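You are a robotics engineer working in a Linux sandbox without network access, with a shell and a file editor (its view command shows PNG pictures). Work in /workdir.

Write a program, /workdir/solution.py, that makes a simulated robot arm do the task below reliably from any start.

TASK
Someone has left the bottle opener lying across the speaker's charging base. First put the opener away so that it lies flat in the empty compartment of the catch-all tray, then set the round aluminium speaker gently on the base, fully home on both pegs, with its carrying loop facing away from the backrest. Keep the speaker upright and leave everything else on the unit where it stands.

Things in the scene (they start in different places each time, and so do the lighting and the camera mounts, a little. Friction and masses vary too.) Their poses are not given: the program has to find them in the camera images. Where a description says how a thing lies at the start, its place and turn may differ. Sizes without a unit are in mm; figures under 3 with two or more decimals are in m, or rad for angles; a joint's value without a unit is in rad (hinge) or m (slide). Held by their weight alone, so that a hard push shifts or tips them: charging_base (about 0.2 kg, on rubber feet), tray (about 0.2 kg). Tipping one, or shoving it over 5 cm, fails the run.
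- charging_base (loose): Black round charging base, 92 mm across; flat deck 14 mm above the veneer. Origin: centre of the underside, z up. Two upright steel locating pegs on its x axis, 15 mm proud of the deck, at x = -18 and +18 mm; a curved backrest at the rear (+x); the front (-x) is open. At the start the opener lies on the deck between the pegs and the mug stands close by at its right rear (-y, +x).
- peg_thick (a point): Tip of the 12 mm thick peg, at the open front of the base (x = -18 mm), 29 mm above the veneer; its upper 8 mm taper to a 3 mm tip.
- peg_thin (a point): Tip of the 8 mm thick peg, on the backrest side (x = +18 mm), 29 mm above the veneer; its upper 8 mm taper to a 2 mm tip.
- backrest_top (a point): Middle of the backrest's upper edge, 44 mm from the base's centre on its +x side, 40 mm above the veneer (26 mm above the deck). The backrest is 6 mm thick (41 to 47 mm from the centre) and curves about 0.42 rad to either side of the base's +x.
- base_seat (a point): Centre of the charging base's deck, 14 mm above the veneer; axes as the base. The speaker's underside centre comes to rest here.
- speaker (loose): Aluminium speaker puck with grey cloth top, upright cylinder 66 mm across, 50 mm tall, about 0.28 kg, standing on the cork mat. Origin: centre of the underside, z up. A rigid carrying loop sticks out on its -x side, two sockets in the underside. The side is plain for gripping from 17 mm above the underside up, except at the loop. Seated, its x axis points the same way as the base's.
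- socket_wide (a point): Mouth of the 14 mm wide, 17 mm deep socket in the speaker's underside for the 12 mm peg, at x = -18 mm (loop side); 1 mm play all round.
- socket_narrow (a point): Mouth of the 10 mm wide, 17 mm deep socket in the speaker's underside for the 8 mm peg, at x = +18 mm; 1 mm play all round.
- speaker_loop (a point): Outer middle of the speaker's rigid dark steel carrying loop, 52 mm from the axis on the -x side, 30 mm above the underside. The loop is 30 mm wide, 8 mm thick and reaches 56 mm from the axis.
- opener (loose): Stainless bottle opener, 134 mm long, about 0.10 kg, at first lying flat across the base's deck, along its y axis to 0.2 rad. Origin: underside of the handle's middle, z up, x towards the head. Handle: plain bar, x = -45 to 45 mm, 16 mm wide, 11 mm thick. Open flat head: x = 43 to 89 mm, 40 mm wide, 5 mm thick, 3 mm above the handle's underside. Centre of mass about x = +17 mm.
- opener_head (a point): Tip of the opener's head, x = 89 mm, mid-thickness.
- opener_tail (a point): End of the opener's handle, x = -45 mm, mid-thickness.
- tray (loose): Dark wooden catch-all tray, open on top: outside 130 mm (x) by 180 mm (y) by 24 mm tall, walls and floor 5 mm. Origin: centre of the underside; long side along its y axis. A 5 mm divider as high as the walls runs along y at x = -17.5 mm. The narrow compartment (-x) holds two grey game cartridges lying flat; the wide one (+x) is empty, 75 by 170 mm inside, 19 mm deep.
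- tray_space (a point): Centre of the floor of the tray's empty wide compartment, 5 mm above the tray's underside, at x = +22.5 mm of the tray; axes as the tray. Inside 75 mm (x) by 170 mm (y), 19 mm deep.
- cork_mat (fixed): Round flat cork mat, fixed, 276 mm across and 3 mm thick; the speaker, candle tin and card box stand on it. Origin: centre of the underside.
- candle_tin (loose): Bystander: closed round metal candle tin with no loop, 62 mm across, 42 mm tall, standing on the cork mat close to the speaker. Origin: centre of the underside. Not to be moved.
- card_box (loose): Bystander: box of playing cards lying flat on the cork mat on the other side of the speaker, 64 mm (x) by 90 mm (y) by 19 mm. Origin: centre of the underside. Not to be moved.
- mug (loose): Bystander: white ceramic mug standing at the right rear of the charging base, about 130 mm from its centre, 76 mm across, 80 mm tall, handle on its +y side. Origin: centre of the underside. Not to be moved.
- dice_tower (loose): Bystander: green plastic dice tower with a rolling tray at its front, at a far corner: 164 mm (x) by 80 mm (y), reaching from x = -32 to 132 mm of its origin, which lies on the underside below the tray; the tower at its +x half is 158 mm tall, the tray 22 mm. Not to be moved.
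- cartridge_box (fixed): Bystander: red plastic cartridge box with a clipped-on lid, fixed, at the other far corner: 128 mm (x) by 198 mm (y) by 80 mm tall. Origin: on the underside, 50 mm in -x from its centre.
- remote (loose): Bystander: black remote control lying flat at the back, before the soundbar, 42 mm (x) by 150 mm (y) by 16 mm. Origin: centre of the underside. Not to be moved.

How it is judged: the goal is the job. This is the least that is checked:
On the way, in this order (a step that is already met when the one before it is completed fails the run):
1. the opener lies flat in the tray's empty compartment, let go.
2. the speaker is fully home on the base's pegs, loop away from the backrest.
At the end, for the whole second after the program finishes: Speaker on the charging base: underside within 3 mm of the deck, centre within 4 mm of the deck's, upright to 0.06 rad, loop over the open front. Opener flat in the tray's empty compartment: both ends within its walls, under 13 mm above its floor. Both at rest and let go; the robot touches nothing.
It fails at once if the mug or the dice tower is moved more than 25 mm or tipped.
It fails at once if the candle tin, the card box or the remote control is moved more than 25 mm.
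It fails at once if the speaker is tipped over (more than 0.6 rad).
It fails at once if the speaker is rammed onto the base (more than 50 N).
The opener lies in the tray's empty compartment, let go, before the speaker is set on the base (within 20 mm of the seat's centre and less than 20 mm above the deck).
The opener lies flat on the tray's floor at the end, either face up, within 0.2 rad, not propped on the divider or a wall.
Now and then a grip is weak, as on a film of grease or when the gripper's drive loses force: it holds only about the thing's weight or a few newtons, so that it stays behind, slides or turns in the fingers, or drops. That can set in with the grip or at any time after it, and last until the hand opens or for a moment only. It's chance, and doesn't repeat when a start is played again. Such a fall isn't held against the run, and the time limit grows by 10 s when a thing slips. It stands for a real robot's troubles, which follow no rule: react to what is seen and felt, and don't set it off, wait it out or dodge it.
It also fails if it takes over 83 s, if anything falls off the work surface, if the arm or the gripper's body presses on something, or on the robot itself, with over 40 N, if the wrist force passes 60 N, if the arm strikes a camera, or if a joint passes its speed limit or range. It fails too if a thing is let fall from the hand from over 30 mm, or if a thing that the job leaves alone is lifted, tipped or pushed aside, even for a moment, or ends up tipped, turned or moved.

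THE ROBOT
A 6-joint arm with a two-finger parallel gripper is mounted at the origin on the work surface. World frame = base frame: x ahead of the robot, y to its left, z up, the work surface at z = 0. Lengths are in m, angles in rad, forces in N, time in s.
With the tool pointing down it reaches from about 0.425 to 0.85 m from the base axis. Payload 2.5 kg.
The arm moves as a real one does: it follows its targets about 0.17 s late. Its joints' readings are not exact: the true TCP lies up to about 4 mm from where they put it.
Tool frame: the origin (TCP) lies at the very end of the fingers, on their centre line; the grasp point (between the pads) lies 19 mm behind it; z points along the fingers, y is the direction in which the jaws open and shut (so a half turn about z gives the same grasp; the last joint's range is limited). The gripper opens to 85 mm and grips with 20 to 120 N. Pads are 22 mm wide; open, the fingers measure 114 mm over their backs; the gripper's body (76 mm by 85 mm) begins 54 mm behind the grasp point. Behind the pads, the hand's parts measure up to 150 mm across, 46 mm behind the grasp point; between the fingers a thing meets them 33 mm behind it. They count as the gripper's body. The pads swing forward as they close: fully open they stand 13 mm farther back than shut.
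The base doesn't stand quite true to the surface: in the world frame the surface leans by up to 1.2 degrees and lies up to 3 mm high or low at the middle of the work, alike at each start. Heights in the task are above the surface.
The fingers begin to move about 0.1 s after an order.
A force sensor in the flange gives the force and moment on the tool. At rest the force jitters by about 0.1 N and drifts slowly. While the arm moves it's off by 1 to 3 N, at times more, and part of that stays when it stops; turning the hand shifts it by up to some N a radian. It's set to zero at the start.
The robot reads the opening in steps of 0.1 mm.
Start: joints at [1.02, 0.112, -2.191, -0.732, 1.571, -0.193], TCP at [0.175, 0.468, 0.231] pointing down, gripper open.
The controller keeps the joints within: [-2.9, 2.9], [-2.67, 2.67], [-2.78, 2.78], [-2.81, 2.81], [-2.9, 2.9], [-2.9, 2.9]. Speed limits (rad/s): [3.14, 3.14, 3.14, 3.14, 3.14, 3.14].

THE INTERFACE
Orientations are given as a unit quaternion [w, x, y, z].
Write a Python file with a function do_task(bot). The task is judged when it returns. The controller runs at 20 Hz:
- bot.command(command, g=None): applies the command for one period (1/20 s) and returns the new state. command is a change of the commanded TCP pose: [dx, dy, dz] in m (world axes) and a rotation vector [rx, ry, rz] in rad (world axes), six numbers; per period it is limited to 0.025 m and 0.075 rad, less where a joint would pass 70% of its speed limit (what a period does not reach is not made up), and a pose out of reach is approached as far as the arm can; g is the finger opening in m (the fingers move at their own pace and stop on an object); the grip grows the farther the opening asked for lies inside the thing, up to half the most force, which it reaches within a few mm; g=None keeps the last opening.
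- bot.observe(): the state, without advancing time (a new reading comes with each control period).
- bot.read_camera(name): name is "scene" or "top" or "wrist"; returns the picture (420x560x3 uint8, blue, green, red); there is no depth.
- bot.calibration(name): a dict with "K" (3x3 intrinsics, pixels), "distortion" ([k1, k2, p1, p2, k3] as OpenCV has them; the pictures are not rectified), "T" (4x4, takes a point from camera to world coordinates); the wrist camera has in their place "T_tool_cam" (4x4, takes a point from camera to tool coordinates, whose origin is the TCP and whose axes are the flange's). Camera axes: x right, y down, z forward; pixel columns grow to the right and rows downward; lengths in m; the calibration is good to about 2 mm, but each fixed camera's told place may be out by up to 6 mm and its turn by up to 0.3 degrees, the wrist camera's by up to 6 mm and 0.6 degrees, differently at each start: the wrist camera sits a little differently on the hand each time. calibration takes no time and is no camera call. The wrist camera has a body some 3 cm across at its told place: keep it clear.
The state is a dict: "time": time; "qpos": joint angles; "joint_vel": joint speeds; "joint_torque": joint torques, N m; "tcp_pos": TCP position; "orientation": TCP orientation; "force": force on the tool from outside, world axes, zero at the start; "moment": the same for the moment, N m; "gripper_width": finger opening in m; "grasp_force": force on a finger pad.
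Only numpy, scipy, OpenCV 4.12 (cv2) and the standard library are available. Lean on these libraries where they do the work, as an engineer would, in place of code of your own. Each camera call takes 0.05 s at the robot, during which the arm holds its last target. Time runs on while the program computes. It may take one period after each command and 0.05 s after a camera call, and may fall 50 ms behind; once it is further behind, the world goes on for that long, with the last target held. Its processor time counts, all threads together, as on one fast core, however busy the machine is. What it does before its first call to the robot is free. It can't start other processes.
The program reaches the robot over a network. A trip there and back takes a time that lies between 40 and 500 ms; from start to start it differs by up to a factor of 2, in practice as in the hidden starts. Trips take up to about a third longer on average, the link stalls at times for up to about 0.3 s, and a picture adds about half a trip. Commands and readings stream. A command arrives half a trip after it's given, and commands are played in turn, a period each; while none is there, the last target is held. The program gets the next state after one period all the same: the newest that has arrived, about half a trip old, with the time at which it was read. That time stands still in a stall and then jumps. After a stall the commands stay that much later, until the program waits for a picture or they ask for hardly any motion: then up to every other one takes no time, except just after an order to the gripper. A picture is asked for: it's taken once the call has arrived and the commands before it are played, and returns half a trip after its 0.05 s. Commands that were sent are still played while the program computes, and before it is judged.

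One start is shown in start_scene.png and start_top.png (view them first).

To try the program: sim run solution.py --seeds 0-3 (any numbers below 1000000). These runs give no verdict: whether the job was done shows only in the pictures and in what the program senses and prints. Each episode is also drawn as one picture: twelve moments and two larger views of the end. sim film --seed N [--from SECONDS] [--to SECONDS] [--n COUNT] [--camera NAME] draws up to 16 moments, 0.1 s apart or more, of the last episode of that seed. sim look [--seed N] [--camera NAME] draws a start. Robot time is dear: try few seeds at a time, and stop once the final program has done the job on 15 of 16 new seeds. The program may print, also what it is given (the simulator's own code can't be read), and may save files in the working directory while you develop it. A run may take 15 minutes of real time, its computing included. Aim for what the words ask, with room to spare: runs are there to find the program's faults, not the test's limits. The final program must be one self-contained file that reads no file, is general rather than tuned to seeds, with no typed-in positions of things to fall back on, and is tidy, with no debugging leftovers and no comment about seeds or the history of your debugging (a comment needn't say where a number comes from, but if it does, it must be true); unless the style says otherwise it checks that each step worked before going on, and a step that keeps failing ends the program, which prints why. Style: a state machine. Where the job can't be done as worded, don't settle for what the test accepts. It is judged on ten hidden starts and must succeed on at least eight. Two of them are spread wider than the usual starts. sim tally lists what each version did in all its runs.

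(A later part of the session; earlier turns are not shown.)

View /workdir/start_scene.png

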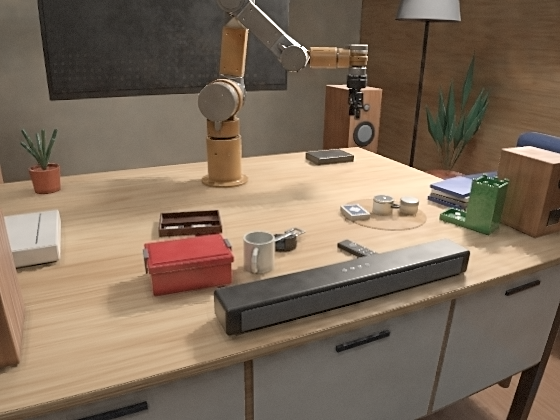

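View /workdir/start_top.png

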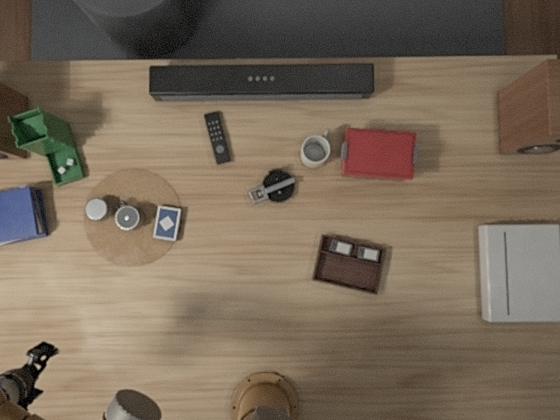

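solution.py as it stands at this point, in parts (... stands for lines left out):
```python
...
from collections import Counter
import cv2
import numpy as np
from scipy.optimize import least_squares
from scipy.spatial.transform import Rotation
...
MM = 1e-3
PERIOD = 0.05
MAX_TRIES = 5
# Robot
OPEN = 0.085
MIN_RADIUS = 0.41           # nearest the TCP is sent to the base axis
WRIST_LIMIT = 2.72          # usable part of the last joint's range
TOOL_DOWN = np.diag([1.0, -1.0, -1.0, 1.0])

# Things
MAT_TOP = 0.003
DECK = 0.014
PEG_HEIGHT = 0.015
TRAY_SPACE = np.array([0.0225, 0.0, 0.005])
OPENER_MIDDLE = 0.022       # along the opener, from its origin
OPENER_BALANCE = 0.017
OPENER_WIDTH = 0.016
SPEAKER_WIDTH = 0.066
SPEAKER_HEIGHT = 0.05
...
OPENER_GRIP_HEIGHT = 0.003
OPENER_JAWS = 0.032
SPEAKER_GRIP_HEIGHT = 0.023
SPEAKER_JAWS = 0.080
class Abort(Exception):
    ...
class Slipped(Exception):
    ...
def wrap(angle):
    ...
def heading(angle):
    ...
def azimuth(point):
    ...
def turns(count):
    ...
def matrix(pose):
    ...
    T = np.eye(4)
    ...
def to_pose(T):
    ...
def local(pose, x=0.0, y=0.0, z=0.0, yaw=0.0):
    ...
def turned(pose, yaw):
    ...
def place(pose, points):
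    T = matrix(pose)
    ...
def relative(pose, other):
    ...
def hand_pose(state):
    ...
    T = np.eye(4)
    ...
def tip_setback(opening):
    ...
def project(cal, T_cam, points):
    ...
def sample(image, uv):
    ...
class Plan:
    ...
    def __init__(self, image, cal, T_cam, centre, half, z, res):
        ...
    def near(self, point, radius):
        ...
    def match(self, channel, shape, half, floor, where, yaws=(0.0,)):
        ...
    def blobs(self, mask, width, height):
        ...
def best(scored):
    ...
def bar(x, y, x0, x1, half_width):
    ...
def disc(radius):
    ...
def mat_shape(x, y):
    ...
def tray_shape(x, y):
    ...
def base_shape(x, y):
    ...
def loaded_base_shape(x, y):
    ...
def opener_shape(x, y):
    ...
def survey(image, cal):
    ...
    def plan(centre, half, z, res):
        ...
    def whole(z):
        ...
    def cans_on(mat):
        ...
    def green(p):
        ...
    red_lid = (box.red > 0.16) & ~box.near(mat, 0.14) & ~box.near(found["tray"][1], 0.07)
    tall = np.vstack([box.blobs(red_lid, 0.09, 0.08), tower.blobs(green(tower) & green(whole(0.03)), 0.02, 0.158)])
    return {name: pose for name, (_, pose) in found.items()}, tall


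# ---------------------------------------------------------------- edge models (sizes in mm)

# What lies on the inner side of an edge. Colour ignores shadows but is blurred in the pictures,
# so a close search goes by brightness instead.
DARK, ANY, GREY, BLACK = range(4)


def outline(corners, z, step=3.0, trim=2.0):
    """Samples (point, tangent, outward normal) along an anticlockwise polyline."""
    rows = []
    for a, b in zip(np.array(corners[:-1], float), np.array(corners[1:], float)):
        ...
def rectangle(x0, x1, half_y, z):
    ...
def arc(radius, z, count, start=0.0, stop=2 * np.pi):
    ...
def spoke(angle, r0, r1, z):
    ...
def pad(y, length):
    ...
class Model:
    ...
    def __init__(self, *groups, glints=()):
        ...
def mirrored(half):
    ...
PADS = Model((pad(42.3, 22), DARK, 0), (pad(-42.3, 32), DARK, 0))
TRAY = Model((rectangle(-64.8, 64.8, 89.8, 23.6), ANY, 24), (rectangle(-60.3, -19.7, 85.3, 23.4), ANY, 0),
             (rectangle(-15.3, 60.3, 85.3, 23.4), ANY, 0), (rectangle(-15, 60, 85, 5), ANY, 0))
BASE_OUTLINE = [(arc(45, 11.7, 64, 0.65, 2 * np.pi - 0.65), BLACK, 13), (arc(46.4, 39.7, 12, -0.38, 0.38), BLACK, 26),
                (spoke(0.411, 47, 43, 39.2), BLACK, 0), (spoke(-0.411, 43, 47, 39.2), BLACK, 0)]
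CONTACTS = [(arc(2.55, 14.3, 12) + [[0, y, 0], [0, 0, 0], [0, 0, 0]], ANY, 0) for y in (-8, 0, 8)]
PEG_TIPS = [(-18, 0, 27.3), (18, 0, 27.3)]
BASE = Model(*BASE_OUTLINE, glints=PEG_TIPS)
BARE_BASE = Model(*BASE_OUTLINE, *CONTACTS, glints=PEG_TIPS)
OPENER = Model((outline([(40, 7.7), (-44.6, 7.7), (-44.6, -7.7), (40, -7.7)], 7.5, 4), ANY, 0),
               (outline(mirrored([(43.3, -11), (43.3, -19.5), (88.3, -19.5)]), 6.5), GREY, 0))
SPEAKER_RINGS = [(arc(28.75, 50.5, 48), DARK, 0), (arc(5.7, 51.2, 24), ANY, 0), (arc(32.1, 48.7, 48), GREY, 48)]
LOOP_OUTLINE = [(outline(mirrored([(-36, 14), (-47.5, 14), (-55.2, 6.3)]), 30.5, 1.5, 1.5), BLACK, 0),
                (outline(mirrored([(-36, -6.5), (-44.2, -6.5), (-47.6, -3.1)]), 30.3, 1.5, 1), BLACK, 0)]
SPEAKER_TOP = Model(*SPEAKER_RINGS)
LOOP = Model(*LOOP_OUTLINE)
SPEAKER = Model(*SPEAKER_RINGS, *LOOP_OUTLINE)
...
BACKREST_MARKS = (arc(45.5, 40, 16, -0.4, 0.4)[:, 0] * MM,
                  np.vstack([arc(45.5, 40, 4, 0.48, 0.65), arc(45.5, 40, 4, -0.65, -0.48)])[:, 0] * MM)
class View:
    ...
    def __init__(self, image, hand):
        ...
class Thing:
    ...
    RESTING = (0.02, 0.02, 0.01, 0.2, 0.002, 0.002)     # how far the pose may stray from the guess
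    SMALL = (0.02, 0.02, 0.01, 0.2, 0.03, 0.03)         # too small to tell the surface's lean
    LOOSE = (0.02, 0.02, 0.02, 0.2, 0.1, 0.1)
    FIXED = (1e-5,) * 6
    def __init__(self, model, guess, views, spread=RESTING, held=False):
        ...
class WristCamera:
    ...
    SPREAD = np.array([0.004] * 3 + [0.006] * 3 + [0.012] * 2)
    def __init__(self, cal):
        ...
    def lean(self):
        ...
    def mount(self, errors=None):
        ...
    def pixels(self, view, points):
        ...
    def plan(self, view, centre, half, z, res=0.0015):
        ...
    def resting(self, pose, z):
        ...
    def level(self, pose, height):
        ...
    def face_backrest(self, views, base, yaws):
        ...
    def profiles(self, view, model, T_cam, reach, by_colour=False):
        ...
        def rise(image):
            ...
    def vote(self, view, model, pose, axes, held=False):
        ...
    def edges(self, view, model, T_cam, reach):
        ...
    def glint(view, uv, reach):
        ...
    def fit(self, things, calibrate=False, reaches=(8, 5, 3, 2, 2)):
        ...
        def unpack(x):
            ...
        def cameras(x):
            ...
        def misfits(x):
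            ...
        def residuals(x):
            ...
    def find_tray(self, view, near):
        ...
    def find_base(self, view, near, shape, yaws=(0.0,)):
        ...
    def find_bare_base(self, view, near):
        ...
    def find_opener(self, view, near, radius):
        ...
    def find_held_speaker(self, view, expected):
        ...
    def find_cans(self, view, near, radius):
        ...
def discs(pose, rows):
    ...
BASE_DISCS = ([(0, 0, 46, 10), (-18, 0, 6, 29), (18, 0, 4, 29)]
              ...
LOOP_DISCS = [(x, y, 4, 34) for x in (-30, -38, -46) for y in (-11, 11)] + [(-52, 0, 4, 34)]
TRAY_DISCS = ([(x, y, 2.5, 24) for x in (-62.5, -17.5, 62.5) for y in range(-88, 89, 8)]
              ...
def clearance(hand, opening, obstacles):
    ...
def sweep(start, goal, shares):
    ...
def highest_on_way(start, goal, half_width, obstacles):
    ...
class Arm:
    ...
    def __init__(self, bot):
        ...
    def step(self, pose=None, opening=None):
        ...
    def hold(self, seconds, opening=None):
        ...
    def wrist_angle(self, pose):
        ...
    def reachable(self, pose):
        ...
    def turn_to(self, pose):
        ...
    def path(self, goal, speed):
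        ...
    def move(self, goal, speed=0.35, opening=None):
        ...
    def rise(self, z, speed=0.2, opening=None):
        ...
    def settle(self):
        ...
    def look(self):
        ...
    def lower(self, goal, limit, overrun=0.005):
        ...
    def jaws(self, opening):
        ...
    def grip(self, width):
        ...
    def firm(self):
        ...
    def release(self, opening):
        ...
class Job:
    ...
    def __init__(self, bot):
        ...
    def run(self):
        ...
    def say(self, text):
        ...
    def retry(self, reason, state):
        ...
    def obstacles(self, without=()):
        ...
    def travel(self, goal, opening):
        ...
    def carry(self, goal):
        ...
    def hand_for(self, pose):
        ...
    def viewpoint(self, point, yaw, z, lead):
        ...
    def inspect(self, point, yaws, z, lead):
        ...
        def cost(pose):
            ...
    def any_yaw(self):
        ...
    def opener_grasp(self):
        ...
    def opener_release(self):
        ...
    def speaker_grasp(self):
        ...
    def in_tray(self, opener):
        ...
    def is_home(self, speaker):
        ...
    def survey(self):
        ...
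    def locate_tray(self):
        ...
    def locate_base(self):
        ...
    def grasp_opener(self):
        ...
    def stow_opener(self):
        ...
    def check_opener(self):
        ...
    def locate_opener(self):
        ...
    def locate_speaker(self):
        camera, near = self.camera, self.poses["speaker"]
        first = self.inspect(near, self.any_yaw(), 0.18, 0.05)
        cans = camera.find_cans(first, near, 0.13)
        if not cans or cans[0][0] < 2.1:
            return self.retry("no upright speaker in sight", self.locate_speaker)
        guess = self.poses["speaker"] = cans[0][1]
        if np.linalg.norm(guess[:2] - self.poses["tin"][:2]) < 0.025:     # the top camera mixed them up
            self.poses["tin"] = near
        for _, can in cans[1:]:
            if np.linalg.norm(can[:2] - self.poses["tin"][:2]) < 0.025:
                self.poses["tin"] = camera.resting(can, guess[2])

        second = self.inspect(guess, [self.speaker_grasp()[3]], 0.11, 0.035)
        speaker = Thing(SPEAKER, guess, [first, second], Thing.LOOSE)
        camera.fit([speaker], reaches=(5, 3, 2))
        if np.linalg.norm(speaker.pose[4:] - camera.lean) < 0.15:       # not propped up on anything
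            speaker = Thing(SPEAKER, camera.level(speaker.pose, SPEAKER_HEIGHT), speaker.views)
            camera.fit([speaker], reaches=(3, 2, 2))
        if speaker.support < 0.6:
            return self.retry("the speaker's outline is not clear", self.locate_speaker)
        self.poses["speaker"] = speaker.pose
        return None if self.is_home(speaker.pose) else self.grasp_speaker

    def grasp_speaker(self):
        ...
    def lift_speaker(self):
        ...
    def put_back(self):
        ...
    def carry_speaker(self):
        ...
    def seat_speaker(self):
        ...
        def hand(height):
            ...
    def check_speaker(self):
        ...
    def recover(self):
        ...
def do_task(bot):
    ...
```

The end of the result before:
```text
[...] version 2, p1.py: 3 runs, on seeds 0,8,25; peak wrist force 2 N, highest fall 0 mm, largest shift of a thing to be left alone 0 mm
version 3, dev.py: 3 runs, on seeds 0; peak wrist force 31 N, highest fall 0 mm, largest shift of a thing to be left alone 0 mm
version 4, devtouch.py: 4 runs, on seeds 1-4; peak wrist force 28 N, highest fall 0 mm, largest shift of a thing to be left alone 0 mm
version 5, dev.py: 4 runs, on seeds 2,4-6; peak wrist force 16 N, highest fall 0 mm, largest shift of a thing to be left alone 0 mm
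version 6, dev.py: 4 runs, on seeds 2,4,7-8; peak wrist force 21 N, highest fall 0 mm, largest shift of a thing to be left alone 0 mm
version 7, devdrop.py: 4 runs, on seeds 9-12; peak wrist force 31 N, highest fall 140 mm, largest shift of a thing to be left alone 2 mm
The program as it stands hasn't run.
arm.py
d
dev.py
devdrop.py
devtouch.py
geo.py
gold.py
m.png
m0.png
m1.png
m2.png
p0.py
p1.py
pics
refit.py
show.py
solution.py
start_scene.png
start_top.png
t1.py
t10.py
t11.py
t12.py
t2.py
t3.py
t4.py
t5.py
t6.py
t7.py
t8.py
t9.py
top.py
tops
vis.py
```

```bash
cd /workdir && awk 'length>120{print NR": "$0}' solution.py; for n in $(grep -oE '^[A-Z_]+ =' solution.py | tr -d ' ='); do c=$(grep -cw $n solution.py); [ $c -lt 2 ] && echo unused $n; done; for n in $(grep -oE 'def [a-z_]+' solution.py | cut -c5-); do c=$(grep -cw $n solution.py); [ $c -lt 2 ] && echo unused $n; done; sim --help; sim run --help; cat t1.py
```

```text
533:         return self.resting(p.match((p.light - 2 * p.blue).clip(-2, -0.4), shape, 0.06, 0.1, p.near(near, 0.04), yaws)[1], near[2])
572:                 _, pose = self.vote(view, SPEAKER_TOP, self.resting(pose, near[2]), {0: (MM, 5), 1: (MM, 5), 2: (3 * MM, 5)})
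843:             options.append((300 * min(gap, 0.02) - abs(self.arm.turn_to(hand)) - 100 * (not self.arm.reachable(hand)), hand))
unused MAT_TOP
unused do_task
usage: sim [-h] {run,look,film,tally} ...

positional arguments:
  {run,look,film,tally}

options:
  -h, --help            show this help message and exit
usage: sim run [-h] [--seeds SEEDS] [--film] program

positional arguments:
  program

options:
  -h, --help     show this help message and exit
  --seeds SEEDS
  --film
from solution import *
import pickle,time,sys
cal=pickle.load(open('d/cal0.pkl','rb'))['top']
ims=[];o0=int(sys.argv[1])
for i in range(o0,o0+48):
    im=cv2.imread(f'tops/{i}.png'); o,tall=survey(im,cal)
    for d in tall: cv2.circle(im,project(cal,cal['T'],d[[0,1,3]]).astype(int),1,(255,255,255),-1)
    for k,v in o.items():
        z=[0,0,{'mug':.07,'speaker':.05,'tin':.05}.get(k,.015)]
        u=project(cal,cal['T'],v[:3]+z).astype(int); w=project(cal,cal['T'],v[:3]+z+0.05*heading(v[3])).astype(int)
        c={'speaker':(0,0,255),'tin':(255,0,0),'mug':(0,255,255)}.get(k,(0,255,0))
        cv2.circle(im,u,4,c,-1)
        if k in('tray','base'): cv2.line(im,u,w,c,2)
    ims.append(cv2.resize(im[90:340,50:510],None,fx=.72,fy=.72,interpolation=cv2.INTER_AREA))
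cv2.imwrite('m.png',np.vstack([np.hstack(ims[i*6:i*6+6]) for i in range(8)]))
```

```bash
cd /workdir && cp solution.py backup1.py && python3 - <<'E'
s=open('solution.py').read()
def rep(a,b):
    global s
    assert s.count(a)==1,a
    s=s.replace(a,b)
rep("MAT_TOP = 0.003\n","")
rep("""        return self.resting(p.match((p.light - 2 * p.blue).clip(-2, -0.4), shape, 0.06, 0.1, p.near(near, 0.04), yaws)[1], near[2])
""","""        _, pose = p.match((p.light - 2 * p.blue).clip(-2, -0.4), shape, 0.06, 0.1, p.near(near, 0.04), yaws)
        return self.resting(pose, near[2])
""")
rep("""                _, pose = self.vote(view, SPEAKER_TOP, self.resting(pose, near[2]), {0: (MM, 5), 1: (MM, 5), 2: (3 * MM, 5)})
""","""                axes = {0: (MM, 5), 1: (MM, 5), 2: (3 * MM, 5)}
                _, pose = self.vote(view, SPEAKER_TOP, self.resting(pose, near[2]), axes)
""")
rep("""            options.append((300 * min(gap, 0.02) - abs(self.arm.turn_to(hand)) - 100 * (not self.arm.reachable(hand)), hand))
""","""            effort = abs(self.arm.turn_to(hand)) + 100 * (not self.arm.reachable(hand))
            options.append((300 * min(gap, 0.02) - effort, hand))
""")
rep("cans[0][0] < 2.1","cans[0][0] < 2.5")
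rep("""# What lies on the inner side of an edge. Colour ignores shadows but is blurred in the pictures,
# so a close search goes by brightness instead.
""","""# What lies on the inner side of an edge. GREY and BLACK are told by colour, which ignores shadows;
# but colour is blurred in the pictures, so a close search goes by brightness for them too.
""")
open('solution.py','w').write(s)
E
(for i in $(seq 48 95); do sim look --seed $i --camera top; done) 2>&1 | tail -2; ls pics | head -30; ls tops | wc -l
```

```text
picture: /workdir/pics/look_106.png
picture: /workdir/pics/look_107.png
film_11_1.png
film_11_2.png
film_11_3.png
film_11_4.png
film_15_2.png
film_15_4.png
film_15_5.png
film_15_6.png
film_19_2.png
film_19_4.png
film_19_7.png
film_19_8.png
film_1_0.png
film_23_10.png
film_23_11.png
film_23_12.png
film_23_9.png
film_2_0.png
film_3_8.png
film_4_25.png
film_5_0.png
film_6_0.png
film_7_0.png
look_1.png
look_10.png
look_100.png
look_101.png
look_102.png
look_103.png
look_104.png
48
```

```bash
cd /workdir && for i in $(seq 48 95); do cp pics/look_$((i+12)).png tops/$i.png; done; python3 t1.py 48; python3 - <<'E'
import cv2; print(cv2.imread('/workdir/tops/48.png').shape, cv2.imread('/workdir/tops/0.png').shape)
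E
```

View /workdir/m.png

```text
(420, 560, 3) (420, 560, 3)
```

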